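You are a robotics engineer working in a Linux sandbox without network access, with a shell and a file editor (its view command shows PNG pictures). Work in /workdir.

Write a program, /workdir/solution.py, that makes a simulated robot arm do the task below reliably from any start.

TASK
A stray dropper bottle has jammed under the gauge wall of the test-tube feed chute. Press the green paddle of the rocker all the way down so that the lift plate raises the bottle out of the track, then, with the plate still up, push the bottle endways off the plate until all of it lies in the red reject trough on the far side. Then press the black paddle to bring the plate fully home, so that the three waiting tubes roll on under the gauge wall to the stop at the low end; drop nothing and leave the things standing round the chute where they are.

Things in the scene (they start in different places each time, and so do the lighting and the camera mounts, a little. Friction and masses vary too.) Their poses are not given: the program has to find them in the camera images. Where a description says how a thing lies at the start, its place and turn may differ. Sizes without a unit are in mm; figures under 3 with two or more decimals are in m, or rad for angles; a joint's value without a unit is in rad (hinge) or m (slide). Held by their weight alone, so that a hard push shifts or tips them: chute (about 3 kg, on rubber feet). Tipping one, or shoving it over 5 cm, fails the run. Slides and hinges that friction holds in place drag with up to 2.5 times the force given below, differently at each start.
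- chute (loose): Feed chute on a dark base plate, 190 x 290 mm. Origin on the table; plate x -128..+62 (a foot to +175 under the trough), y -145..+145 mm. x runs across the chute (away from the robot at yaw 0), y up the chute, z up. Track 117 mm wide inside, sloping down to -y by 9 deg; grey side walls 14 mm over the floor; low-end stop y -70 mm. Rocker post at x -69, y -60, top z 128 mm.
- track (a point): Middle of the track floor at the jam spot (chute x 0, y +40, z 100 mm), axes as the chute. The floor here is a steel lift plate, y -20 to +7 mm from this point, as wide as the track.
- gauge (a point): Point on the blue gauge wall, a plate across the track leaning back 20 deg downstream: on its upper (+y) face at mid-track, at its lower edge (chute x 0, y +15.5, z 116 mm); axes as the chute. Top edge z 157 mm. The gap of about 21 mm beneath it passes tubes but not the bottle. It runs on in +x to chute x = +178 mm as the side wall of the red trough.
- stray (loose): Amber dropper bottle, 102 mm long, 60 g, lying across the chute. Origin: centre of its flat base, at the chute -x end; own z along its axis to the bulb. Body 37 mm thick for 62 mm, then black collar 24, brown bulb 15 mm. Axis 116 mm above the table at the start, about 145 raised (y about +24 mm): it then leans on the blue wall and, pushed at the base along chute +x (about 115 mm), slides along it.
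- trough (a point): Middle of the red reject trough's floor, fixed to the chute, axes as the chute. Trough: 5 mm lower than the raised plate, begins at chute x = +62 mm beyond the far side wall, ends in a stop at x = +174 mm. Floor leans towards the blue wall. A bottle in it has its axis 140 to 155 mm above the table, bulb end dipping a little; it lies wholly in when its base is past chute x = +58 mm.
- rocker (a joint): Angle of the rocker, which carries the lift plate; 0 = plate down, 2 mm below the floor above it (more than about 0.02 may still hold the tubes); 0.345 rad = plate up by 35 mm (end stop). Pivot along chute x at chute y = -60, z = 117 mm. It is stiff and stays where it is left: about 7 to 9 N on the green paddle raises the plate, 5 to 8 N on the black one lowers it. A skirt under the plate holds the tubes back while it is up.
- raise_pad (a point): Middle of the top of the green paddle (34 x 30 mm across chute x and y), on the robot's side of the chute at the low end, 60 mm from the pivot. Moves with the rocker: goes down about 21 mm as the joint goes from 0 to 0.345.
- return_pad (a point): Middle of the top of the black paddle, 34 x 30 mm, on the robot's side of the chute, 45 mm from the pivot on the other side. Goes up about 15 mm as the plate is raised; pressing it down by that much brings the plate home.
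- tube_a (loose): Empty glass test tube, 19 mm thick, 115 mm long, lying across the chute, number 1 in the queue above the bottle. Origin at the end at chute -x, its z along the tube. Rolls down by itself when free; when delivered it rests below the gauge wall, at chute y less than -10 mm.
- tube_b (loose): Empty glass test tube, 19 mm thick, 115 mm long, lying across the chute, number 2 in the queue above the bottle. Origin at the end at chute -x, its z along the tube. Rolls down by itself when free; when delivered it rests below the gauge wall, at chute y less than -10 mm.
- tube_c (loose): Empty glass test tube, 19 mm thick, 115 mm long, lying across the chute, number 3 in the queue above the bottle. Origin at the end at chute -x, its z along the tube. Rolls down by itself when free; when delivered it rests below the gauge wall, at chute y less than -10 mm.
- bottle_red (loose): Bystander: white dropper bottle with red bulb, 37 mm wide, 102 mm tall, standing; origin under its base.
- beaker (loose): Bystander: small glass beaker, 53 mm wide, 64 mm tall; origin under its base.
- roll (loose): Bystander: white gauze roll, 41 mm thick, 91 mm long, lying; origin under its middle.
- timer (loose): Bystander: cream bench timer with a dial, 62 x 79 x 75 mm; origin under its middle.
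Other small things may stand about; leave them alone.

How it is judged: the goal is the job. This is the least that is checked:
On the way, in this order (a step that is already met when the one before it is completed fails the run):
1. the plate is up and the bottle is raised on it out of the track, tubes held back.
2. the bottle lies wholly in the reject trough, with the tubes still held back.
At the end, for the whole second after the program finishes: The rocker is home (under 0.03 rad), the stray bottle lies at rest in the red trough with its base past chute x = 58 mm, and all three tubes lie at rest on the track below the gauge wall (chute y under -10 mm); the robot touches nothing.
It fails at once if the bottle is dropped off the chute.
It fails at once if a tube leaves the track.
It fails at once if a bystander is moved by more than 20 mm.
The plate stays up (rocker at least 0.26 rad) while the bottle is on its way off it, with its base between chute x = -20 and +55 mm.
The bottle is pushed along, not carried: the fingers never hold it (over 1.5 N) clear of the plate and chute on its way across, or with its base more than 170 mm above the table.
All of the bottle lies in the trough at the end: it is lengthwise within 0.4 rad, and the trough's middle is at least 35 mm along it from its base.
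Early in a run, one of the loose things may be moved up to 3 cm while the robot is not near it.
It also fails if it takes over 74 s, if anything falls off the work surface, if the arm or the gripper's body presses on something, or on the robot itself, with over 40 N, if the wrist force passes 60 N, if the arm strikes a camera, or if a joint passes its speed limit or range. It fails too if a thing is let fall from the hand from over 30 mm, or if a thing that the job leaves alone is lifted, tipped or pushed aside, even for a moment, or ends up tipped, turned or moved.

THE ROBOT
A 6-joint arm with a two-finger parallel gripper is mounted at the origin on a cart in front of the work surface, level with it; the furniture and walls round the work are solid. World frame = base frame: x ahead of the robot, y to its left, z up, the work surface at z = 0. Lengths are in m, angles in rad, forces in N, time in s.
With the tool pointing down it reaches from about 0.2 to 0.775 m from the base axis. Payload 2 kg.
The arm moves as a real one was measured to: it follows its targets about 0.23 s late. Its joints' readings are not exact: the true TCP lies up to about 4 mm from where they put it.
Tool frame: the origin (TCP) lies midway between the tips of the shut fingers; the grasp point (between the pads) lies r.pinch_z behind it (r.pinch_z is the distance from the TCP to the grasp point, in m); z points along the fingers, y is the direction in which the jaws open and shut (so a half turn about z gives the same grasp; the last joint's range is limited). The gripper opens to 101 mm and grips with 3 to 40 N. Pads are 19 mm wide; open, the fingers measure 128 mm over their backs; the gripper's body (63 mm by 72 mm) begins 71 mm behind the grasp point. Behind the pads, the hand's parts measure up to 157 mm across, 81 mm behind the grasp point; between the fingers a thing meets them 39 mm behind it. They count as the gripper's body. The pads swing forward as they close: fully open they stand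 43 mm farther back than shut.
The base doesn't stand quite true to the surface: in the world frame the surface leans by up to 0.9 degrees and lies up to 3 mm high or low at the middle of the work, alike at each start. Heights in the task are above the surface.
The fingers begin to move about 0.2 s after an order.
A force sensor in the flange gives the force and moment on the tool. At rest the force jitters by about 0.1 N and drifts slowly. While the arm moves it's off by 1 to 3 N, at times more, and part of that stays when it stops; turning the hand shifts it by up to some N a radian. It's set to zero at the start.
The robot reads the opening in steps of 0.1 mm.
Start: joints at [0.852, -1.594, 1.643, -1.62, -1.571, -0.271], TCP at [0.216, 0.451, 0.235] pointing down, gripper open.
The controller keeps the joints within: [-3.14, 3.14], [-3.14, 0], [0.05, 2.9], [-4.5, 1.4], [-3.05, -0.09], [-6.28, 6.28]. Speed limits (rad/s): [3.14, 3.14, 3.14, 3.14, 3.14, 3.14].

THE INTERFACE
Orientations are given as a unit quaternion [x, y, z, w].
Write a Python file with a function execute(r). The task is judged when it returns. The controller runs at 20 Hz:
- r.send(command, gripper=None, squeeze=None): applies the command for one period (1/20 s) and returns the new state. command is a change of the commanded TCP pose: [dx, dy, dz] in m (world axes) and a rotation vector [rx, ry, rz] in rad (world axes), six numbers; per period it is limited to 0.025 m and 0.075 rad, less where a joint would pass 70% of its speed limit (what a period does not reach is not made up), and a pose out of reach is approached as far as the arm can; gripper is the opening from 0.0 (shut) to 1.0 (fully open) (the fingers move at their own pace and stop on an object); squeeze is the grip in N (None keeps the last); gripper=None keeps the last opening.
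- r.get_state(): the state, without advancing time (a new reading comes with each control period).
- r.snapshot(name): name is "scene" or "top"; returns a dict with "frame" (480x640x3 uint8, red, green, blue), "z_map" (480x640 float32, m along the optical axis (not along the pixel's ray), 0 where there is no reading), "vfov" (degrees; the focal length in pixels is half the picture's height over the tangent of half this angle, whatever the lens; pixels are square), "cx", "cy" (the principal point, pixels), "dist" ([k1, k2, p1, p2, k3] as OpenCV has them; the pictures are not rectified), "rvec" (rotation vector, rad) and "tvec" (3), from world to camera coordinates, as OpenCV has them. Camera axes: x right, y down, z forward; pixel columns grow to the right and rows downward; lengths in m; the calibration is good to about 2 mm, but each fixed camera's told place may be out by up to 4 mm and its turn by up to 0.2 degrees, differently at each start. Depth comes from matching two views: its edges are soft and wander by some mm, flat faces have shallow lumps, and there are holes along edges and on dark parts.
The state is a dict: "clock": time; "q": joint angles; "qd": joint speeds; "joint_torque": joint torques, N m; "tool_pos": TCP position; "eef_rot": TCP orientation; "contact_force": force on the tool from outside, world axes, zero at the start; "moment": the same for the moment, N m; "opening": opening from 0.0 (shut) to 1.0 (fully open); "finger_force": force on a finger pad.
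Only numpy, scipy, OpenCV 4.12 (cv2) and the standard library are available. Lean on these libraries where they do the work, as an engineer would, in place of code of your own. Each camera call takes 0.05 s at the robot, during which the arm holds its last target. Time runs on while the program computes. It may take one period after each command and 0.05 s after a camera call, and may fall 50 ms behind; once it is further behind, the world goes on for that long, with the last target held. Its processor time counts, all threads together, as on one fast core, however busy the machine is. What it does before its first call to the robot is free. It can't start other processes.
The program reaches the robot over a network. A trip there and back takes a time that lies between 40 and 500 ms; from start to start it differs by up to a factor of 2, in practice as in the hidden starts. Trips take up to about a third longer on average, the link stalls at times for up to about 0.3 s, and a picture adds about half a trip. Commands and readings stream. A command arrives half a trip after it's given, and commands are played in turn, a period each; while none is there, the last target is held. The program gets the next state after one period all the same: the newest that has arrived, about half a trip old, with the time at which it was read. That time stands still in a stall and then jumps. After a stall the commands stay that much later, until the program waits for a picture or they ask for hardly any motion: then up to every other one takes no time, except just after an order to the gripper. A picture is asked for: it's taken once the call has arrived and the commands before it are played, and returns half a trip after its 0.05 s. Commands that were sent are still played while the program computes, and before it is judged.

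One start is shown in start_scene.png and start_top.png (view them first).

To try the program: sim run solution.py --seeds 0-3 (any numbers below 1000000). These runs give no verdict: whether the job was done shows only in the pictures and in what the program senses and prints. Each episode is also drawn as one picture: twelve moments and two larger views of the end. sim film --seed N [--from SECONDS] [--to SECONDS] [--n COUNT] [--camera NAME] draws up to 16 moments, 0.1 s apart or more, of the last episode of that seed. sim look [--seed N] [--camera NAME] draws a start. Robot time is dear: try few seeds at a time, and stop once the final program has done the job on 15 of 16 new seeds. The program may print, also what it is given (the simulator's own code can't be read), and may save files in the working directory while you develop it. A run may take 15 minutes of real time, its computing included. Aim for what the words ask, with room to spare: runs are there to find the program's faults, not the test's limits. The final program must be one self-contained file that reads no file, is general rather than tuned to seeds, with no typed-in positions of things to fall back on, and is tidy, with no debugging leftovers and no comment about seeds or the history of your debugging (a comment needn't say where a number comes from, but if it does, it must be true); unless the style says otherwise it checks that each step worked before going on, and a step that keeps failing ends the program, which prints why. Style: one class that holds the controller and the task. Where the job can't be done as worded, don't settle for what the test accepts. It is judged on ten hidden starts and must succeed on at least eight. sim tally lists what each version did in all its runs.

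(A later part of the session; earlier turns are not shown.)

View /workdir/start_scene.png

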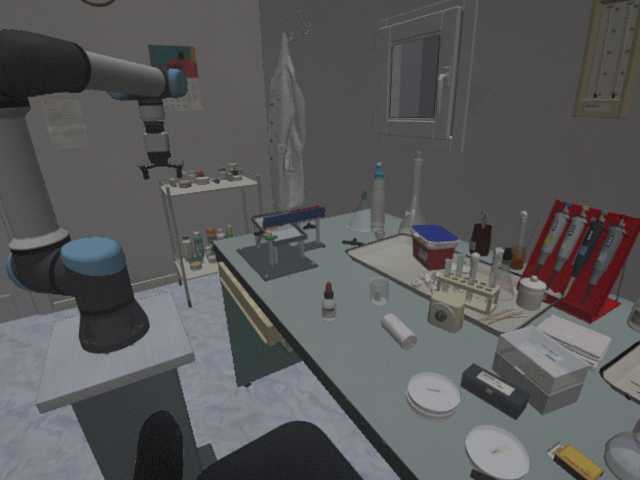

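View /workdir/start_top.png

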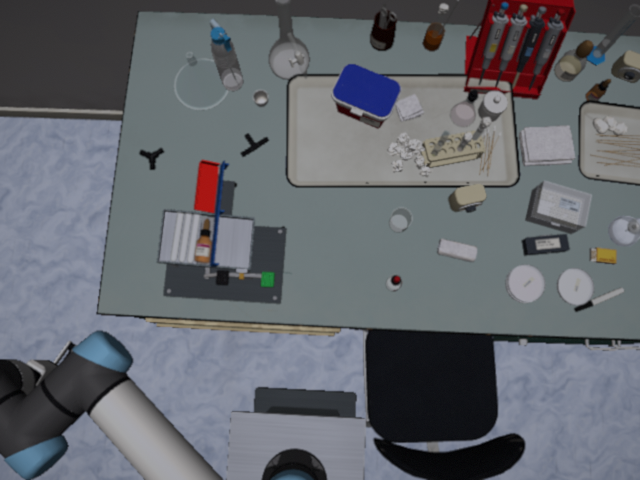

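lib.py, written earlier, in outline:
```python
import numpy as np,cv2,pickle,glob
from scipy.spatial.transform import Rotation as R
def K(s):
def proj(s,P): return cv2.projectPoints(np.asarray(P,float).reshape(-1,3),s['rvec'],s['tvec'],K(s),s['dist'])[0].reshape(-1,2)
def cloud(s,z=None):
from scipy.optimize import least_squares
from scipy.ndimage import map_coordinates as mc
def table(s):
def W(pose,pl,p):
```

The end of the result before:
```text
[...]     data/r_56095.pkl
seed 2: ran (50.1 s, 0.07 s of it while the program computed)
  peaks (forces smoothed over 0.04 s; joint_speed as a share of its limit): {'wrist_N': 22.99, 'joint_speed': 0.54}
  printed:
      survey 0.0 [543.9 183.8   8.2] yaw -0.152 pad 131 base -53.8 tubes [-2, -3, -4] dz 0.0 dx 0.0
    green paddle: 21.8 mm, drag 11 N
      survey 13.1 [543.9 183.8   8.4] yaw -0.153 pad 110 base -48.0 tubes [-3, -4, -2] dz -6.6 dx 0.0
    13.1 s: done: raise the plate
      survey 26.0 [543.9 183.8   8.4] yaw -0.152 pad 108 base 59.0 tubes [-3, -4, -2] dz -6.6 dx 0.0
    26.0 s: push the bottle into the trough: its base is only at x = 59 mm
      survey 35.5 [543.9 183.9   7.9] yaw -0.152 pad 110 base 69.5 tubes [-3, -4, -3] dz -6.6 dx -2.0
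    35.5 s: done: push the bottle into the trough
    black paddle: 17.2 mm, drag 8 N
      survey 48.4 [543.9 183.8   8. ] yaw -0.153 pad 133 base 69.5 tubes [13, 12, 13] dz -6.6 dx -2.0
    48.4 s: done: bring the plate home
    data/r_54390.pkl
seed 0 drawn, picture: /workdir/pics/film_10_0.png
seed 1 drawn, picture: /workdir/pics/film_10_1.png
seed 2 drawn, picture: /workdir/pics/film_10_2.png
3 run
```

```bash
cd /workdir; cat > v5.py <<'E'
import sys,pickle,numpy as np,cv2
from lib import proj
def rect(p,o,A,z,sc=2,xr=(200,-110),yr=(130,-140),grid=True):
    X,Y=np.meshgrid(np.arange(*xr,-1/sc),np.arange(*yr,-1/sc),indexing='ij')
    uv=proj(p,np.stack([X,Y,X*0+z],-1).reshape(-1,3)/1e3@A.T+o).reshape(*X.shape,2).astype(np.float32)
    im=cv2.convertScaleAbs(cv2.remap(p['frame'],uv[...,0],uv[...,1],cv2.INTER_CUBIC)[...,::-1],alpha=1.3)
    for x in (62,174): cv2.line(im,(0,(xr[0]-x)*sc),(999,(xr[0]-x)*sc),(0,255,255),1)
    return im
if __name__=='__main__':
  rows=[]
  for f in sys.argv[1:]:
    log,pics=pickle.load(open(f,'rb'))
    rows.append(np.hstack([rect(*pics[i],140) for i in (1,2,-2,-1)]))
  cv2.imwrite('a.png',np.vstack(rows))
E
python3 v5.py data/r_55286.pkl data/r_56095.pkl data/r_54390.pkl
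python3 -c "
import pickle,numpy as np
np.set_printoptions(suppress=True,linewidth=150)
log,_=pickle.load(open('data/r_56095.pkl','rb'))
for l in log[::3]:
  if l[6]<160: print(l.round(1))
"
```

View /workdir/a.png

View /workdir/pics/film_10_1.png

```text
[   3.8  -85.  -116.8  153.   -85.  -116.8  157.     2.7    2.1   -0.2]
[   3.9  -85.  -116.8  153.   -85.  -116.8  154.2    1.9    1.8   -0.3]
[   4.1  -85.  -116.8  153.   -85.  -116.8  153.3    2.1    2.2    0.1]
[   4.2  -85.  -116.8  153.   -85.  -116.8  153.1    2.2    2.1    0.3]
[   4.4  -85.  -117.1  150.9  -85.  -116.8  153.     1.9    2.     0.2]
[   4.5  -85.  -117.3  148.8  -85.  -116.9  152.5    2.     1.9    0.3]
[   4.7  -85.  -117.6  146.7  -85.  -117.1  151.     2.     1.4    0. ]
[   4.8  -85.  -117.8  144.6  -85.  -117.3  149.     2.4    1.9    0.4]
[   5.   -85.  -118.1  142.5  -85.  -117.6  147.     1.7    1.4    0.6]
[   5.2  -85.  -118.4  140.4  -85.  -117.8  144.8    2.2    1.8    0.9]
[   5.3  -85.  -118.6  138.3  -85.  -118.1  142.8    1.7    1.9    0.4]
[   5.4  -85.  -118.9  136.2  -85.  -118.3  140.6    2.     1.6    0.3]
[   5.6  -85.  -119.1  134.1  -85.  -118.6  138.6    2.3    2.1    0.2]
[   5.7  -85.  -119.4  132.   -84.8 -118.9  137.    -2.4    4.9   12.9]
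[   5.9  -85.  -119.6  129.9  -84.8 -119.3  135.2   -2.9    3.6   13. ]
[   6.   -85.  -119.9  127.8  -84.8 -119.7  133.1   -2.6    2.3   13.9]
[   6.2  -85.  -120.1  125.7  -84.8 -120.   131.1   -2.8    2.4   13.6]
[   6.3  -85.  -120.4  123.6  -84.8 -120.3  129.    -3.6    2.3   13.6]
[   6.5  -85.  -120.6  121.5  -84.8 -120.6  126.9   -3.5    1.6   13.9]
[   6.6  -85.  -120.7  121.2  -84.8 -120.8  125.    -4.4    2.4   17.4]
[   6.8  -85.  -120.7  121.2  -84.8 -120.9  123.3   -3.9    2.8   16.8]
[   6.9  -85.  -120.7  121.1  -84.8 -120.9  122.5   -3.5    3.3   16.5]
[   7.1  -85.  -120.7  120.7  -84.8 -120.9  122.3   -3.5    3.    16.5]
[   7.2  -85.  -120.7  120.5  -84.8 -121.   122.    -3.7    3.1   16.3]
[   7.4  -85.  -120.8  120.3  -84.8 -121.   121.8   -3.6    3.    16.6]
[   7.5  -85.  -120.8  120.   -84.8 -121.   121.5   -3.7    3.3   16.6]
[   7.7  -85.  -120.8  119.8  -84.8 -121.   121.3   -3.4    3.2   16.7]
[   7.8  -85.  -120.9  119.5  -84.8 -121.   121.    -3.5    3.8   16.9]
[   8.   -85.  -120.9  119.3  -84.8 -121.   120.8   -3.2    3.7   17.2]
[   8.1  -85.  -120.9  119.   -84.8 -121.   120.5   -3.3    3.8   17. ]
[   8.3  -85.  -121.   118.7  -84.8 -121.1  120.3   -3.5    4.2   17.2]
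[   8.4  -85.  -121.   118.5  -84.8 -121.1  120.    -3.6    4.4   16.9]
[   8.6  -85.  -121.   118.2  -84.8 -121.1  119.8   -3.4    4.4   17. ]
[   8.7  -85.  -121.   118.   -84.7 -121.1  119.5   -3.5    4.4   17. ]
[   8.9  -85.  -121.1  117.7  -84.7 -121.1  119.2   -3.6    4.4   17.1]
[   9.   -85.  -121.1  117.5  -84.7 -121.1  119.    -3.6    5.    16.9]
[   9.2  -85.  -121.1  117.2  -84.7 -121.1  118.7   -3.5    5.1   17.2]
[   9.3  -85.  -121.2  116.9  -84.7 -121.1  118.4   -3.8    5.4   17.1]
[   9.5  -85.  -121.2  116.6  -84.7 -121.1  118.2   -3.5    5.9   17. ]
[   9.6  -85.  -121.2  116.4  -84.7 -121.1  118.    -4.3    6.1   19.6]
[   9.8  -85.  -121.2  116.3  -84.7 -121.1  117.9   -5.5    6.8   22.9]
[   9.9  -85.  -121.3  116.2  -84.7 -121.1  117.8   -6.5    7.6   24.9]
[  10.1  -85.  -121.3  116.2  -84.6 -121.2  117.8   -6.8    7.9   26.4]
[  10.2  -85.  -120.5  122.3  -84.6 -121.2  117.7   -7.3    7.8   27.2]
[  10.4  -85.  -119.1  134.   -84.9 -120.9  118.7    1.2    2.8    1.7]
[  10.5  -85.  -117.5  147.3  -85.1 -120.4  123.3    1.7    1.5   -1.1]
[  10.7  -85.  -116.8  153.   -84.9 -119.1  134.1    1.8    1.5    0.3]
[  10.8  -85.  -116.9  162.2  -84.8 -118.   144.4    1.7    2.6    0.5]
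[  11.   -85.  -117.   182.2  -85.  -117.2  151.8    2.4    1.2   -0.3]
[ 16.2 -79.5  28.  143.9 -79.5  28.  154.1   1.7   2.6   0.4]
[ 16.3 -79.5  28.  142.6 -79.5  28.  149.    2.6   2.1   0.4]
[ 16.5 -79.1  28.  142.6 -79.5  28.  145.1   1.8   1.9  -0.2]
[ 16.6 -78.   28.  142.6 -79.5  28.  143.3   2.2   1.9   0.1]
[ 16.8 -76.2  28.  142.6 -79.   28.  142.8   2.    1.6   0.3]
[ 16.9 -73.7  28.  142.6 -78.   28.  142.6   2.    1.8   0.3]
[ 17.1 -70.5  28.  142.6 -76.2  28.  142.6   1.7   1.5  -0.2]
[ 17.2 -66.7  28.  142.6 -73.7  28.  142.6   1.9   1.7   0. ]
[ 17.4 -62.3  28.  142.6 -70.7  28.  142.6   1.6   1.4  -0.7]
[ 17.5 -57.4  28.  142.6 -67.   28.  142.6   2.2   1.6   0.2]
[ 17.7 -52.   28.  142.6 -62.7  28.  142.6   1.4   1.8  -0.1]
[ 17.8 -46.3  28.  142.6 -58.   28.  142.5   1.9   2.1  -0. ]
[ 18.  -40.2  28.  142.6 -52.7  28.  142.6   1.5   1.9   0.1]
[ 18.1 -33.9  28.  142.6 -47.   28.  142.6   1.8   1.5   0.3]
[ 18.3 -27.4  28.  142.6 -41.   28.  142.6   2.3   1.8   0.1]
[ 18.4 -20.9  28.  142.6 -34.8  28.  142.6   1.5   2.    0.3]
[ 18.6 -14.4  28.  142.6 -28.4  28.  142.6   1.3   1.9  -0.2]
[ 18.7  -8.   28.  142.6 -21.9  28.  142.6   1.5   0.9   0.2]
[ 18.9  -1.8  28.  142.6 -15.4  28.  142.6   1.3   1.7   0.6]
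[ 19.    4.2  28.  142.6  -9.   28.  142.6   1.3   1.9   0.3]
[ 19.2   9.8  28.  142.6  -2.8  28.  142.6   0.8   1.5   0.1]
[ 19.3  15.   28.  142.6   3.2  28.  142.6   1.6   1.2  -0. ]
[ 19.5  19.8  28.  142.6   8.9  28.  142.6   1.4   1.6  -0.1]
[ 19.6  24.   28.  142.6  14.1  28.  142.6   1.1   1.7   0.2]
[ 19.8  27.6  28.  142.6  18.9  28.  142.6   1.9   0.6  -0.2]
[ 19.9  30.6  28.  142.6  23.2  28.  142.6   1.5   1.7  -0.7]
[ 20.1  32.9  28.  142.6  26.9  28.  142.6   0.9   2.    0. ]
[ 20.2  34.5  28.  142.6  30.1  28.  142.5   2.    2.6  -0.1]
[ 20.4  35.3  28.  142.6  32.3  28.  142.5   1.6   1.7  -0. ]
[ 20.5  35.5  28.  142.6  34.   28.  142.5   2.    2.    0. ]
[ 20.7  36.1  28.  142.6  35.   28.  142.5   1.6   1.6   0.4]
[ 20.8  37.3  28.  142.6  35.4  28.  142.5   1.5   1.7   0.4]
[ 21.   38.9  28.  142.6  36.1  28.  142.6   1.7   1.6   0.1]
[ 21.1  40.8  28.  142.6  37.2  28.  142.6   1.6   1.8   0.1]
[ 21.3  42.8  28.  142.6  38.7  28.  142.6   1.9   2.1  -0.1]
[ 21.4  44.7  28.  142.6  40.6  28.  142.6   1.7   1.8   0.3]
[ 21.6  46.2  28.  142.6  42.5  28.  142.6   1.2   1.9   0.2]
[ 21.7  47.2  28.  142.6  44.4  28.  142.5   1.5   1.5   0.7]
[ 21.9  47.5  28.  142.6  45.8  28.  142.5   1.7   1.7   0.2]
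[ 22.   47.5  28.  142.6  46.8  28.  142.5   1.3   2.    0.1]
[ 22.2  47.5  28.  142.6  47.3  28.  142.5   1.7   2.1   0.2]
[ 22.3  47.1  28.  142.6  47.4  28.  142.6   1.6   2.2  -0.4]
[ 22.5  43.   28.  142.6  47.4  28.  142.6   1.9   2.1   0. ]
[ 22.6  41.5  28.  143.7  46.2  28.  142.5   1.6   1.6   0.3]
[ 22.8  41.5  27.9 159.   43.6  28.  142.6   2.8   1.7   0.3]
[ 22.9  41.4  27.8 182.2  42.   28.  146.3   2.7   2.   -0.3]
[ 23.1  41.4  27.7 197.5  41.7  27.9 159.8   2.4   2.7  -0.9]
[ 29.3  39.5  28.  143.9  39.5  28.  154.1   1.3   1.2   0.3]
[ 29.5  39.5  28.  142.6  39.5  28.  149.    1.9   2.1   0.2]
[ 29.6  42.   28.  142.6  39.5  28.  145.1   2.4   1.5   0.2]
[ 29.8  44.5  28.  142.6  40.   28.  143.3   1.7   1.8   0.2]
[ 29.9  44.8  28.  142.6  42.   28.  142.8   1.9   1.4   0.5]
[ 30.1  45.8  28.  142.6  43.7  28.  142.6   2.1   1.5   0.6]
[ 30.2  47.3  28.  142.6  44.7  28.  142.6   2.    1.6   0.2]
[ 30.4  49.2  28.  142.6  45.8  28.  142.6   2.    1.9   0.5]
[ 30.5  51.2  28.  142.6  47.3  28.  142.6   1.8   1.8   0. ]
[ 30.7  53.1  28.  142.6  49.   28.  142.6   1.9   1.9   0.1]
[ 30.8  54.7  28.  142.6  51.   28.  142.6   1.6   1.4   0.2]
[ 31.   55.9  28.  142.6  52.7  28.  142.6   1.9   1.4  -0.2]
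[ 31.1  56.5  28.  142.6  54.4  28.  142.6   1.7   1.5  -0.1]
[ 31.3  56.5  28.  142.6  55.5  28.  142.6   1.6   1.2   0.5]
[ 31.4  56.5  28.  142.6  56.2  28.  142.6   1.5   1.5   0.5]
[ 31.6  56.5  28.  142.6  56.4  28.  142.6   1.4   1.4  -0.1]
[ 31.7  53.5  28.  142.6  56.4  28.  142.6   1.1   1.4   0.3]
[ 31.9  50.5  28.  142.6  56.   27.9 142.5   1.7   1.9   0.4]
[ 32.   50.5  27.9 152.2  53.5  28.  142.6   2.    1.8  -0.3]
[ 32.2  50.4  27.8 174.6  51.3  28.  144.4   2.    1.9  -0.7]
[ 32.3  50.4  27.7 194.2  50.7  27.9 154.2   1.6   2.3  -0.7]
[ 37.8 -89.  -13.2 153.6 -89.  -13.2 156.1  -2.6   0.4   0.3]
[ 38.  -89.  -13.2 153.6 -89.  -13.2 154.3  -2.6   0.6   0.3]
[ 38.1 -89.  -13.2 153.6 -89.  -13.2 153.8  -2.6   0.3   0.8]
[ 38.3 -89.  -13.2 153.6 -89.  -13.2 153.6  -2.6   0.3   0.5]
[ 38.4 -89.  -12.9 151.5 -89.  -13.2 153.6  -2.3   0.4   0.5]
[ 38.6 -89.  -12.7 149.4 -89.  -13.1 153.1  -2.1   0.    0.5]
[ 38.7 -89.  -12.4 147.3 -89.  -12.9 151.5  -2.4   0.6   1.1]
[ 38.9 -89.  -12.2 145.2 -89.  -12.7 149.6  -2.4   0.4  -0.1]
[ 39.  -89.  -11.9 143.1 -89.  -12.5 147.6  -2.8   0.7   0.5]
[ 39.2 -89.  -11.7 141.  -89.  -12.2 145.5  -2.7   0.6   0.4]
[ 39.3 -89.  -11.4 138.9 -89.  -12.  143.4  -2.7   0.7   0.2]
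[ 39.5 -89.  -11.2 136.8 -89.  -11.7 141.3  -2.8   0.8   0.5]
[ 39.6 -89.  -10.9 134.7 -89.  -11.4 139.1  -2.3   0.    0.9]
[ 39.8 -89.  -10.7 132.6 -89.  -11.2 137.1  -2.2   0.5   0.7]
[ 39.9 -89.  -10.4 130.5 -88.9 -11.  135.3  -7.1   0.9  11.1]
[ 40.1 -89.  -10.2 128.4 -88.9 -10.6 133.5  -7.2   1.8  11.1]
[ 40.2 -89.   -9.9 126.3 -88.9 -10.3 131.3  -7.    3.4  11.5]
[ 40.4 -89.   -9.7 124.7 -88.9 -10.  129.2  -7.4   3.1  11.3]
[ 40.5 -89.   -9.7 124.7 -88.9  -9.7 127.2  -6.8   3.4  10.9]
[ 40.7 -89.   -9.7 124.6 -88.9  -9.6 125.9  -7.1   2.9  11.9]
[ 40.8 -89.   -9.7 124.3 -88.9  -9.7 125.5  -7.1   2.5  12.7]
[ 41.  -89.   -9.6 124.  -88.8  -9.7 125.3  -7.1   2.3  12.8]
[ 41.1 -89.   -9.6 123.8 -88.8  -9.6 125.   -6.6   2.1  12.7]
[ 41.3 -89.   -9.6 123.5 -88.8  -9.6 124.8  -7.    2.3  12.9]
[ 41.4 -89.   -9.5 123.2 -88.8  -9.6 124.5  -7.4   2.2  13. ]
[ 41.6 -89.   -9.5 122.9 -88.8  -9.6 124.2  -7.1   2.2  13.4]
[ 41.7 -89.   -9.5 122.7 -88.8  -9.5 123.9  -7.3   2.2  12.9]
[ 41.9 -89.   -9.4 122.4 -88.8  -9.5 123.7  -7.2   1.7  13. ]
[ 42.  -89.   -9.4 122.1 -88.8  -9.5 123.4  -7.4   2.2  12.8]
[ 42.2 -89.   -9.4 121.8 -88.8  -9.5 123.1  -7.1   1.7  13. ]
[ 42.3 -89.   -9.3 121.5 -88.8  -9.4 122.8  -7.    1.7  13.1]
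[ 42.5 -89.   -9.3 121.2 -88.8  -9.4 122.5  -7.2   1.7  12.8]
[ 42.6 -89.   -9.3 121.  -88.8  -9.4 122.2  -7.    1.7  12.9]
[ 42.8 -89.   -9.2 120.7 -88.8  -9.4 122.   -7.3   1.4  12.6]
[ 42.9 -89.   -9.2 120.4 -88.8  -9.4 121.7  -7.5   1.1  12.7]
[ 43.1 -89.   -9.2 120.1 -88.8  -9.3 121.4  -7.4   1.   12.7]
[ 43.2 -89.   -9.1 119.9 -88.8  -9.3 121.1  -7.2   1.4  12.9]
[ 43.4 -89.   -9.1 119.6 -88.8  -9.3 120.9  -7.    1.1  12.9]
[ 43.5 -89.   -9.1 119.3 -88.8  -9.3 120.6  -7.2   0.8  12.6]
[ 43.7 -89.   -9.  119.1 -88.8  -9.3 120.3  -7.    0.8  12.5]
[ 43.8 -89.   -9.  118.8 -88.8  -9.3 120.1  -6.8   0.6  12.4]
[ 44.  -89.   -9.  118.5 -88.8  -9.3 119.8  -7.    0.4  12.9]
[ 44.1 -89.   -8.9 118.3 -88.8  -9.2 119.5  -7.1   0.1  12.7]
[ 44.3 -89.   -8.9 118.  -88.8  -9.2 119.3  -7.4   0.2  12.6]
[ 44.4 -89.   -8.9 117.7 -88.8  -9.2 119.   -6.9   0.1  12.5]
[ 44.6 -89.   -8.8 117.4 -88.8  -9.2 118.7  -6.6  -0.5  12.6]
[ 44.7 -89.   -8.8 117.2 -88.8  -9.2 118.5  -7.1  -0.4  11.9]
[ 44.9 -89.   -8.8 116.9 -88.8  -9.2 118.2  -7.   -0.9  12.1]
[ 45.  -89.   -8.7 116.6 -88.8  -9.2 118.   -7.1  -1.   12.9]
[ 45.2 -89.   -8.7 116.4 -88.8  -9.2 117.7  -6.7  -0.8  12.9]
[ 45.3 -89.   -8.7 116.2 -88.7  -9.2 117.6  -8.3  -0.9  15.6]
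[ 45.5 -89.   -8.7 116.1 -88.7  -9.2 117.5  -9.4  -0.6  18.9]
[ 45.6 -89.   -8.7 116.  -88.7  -9.2 117.4 -10.4  -0.7  20.2]
[ 45.8 -89.   -8.7 116.  -88.7  -9.2 117.4 -11.1  -0.7  21.6]
[ 45.9 -89.   -9.3 121.6 -88.7  -9.2 117.3 -11.4  -0.5  22.9]
[ 46.1 -89.  -10.6 132.  -88.9  -9.1 118.2  -2.5   0.1   0.2]
[ 46.2 -89.  -12.1 145.  -89.1  -9.4 122.4  -2.5   0.8   0. ]
[ 46.4 -89.  -13.1 153.  -89.  -10.6 131.7  -2.1   0.3  -1.2]
[ 46.5 -89.  -13.2 157.8 -88.9 -11.9 142.7  -3.    0.9   0.9]
[ 46.7 -89.1 -13.3 175.9 -88.9 -12.8 150.3  -2.7   0.8  -0.9]
[ 46.8 -89.1 -13.4 194.  -89.  -13.1 159.2  -2.2  -0.2  -1.1]
```

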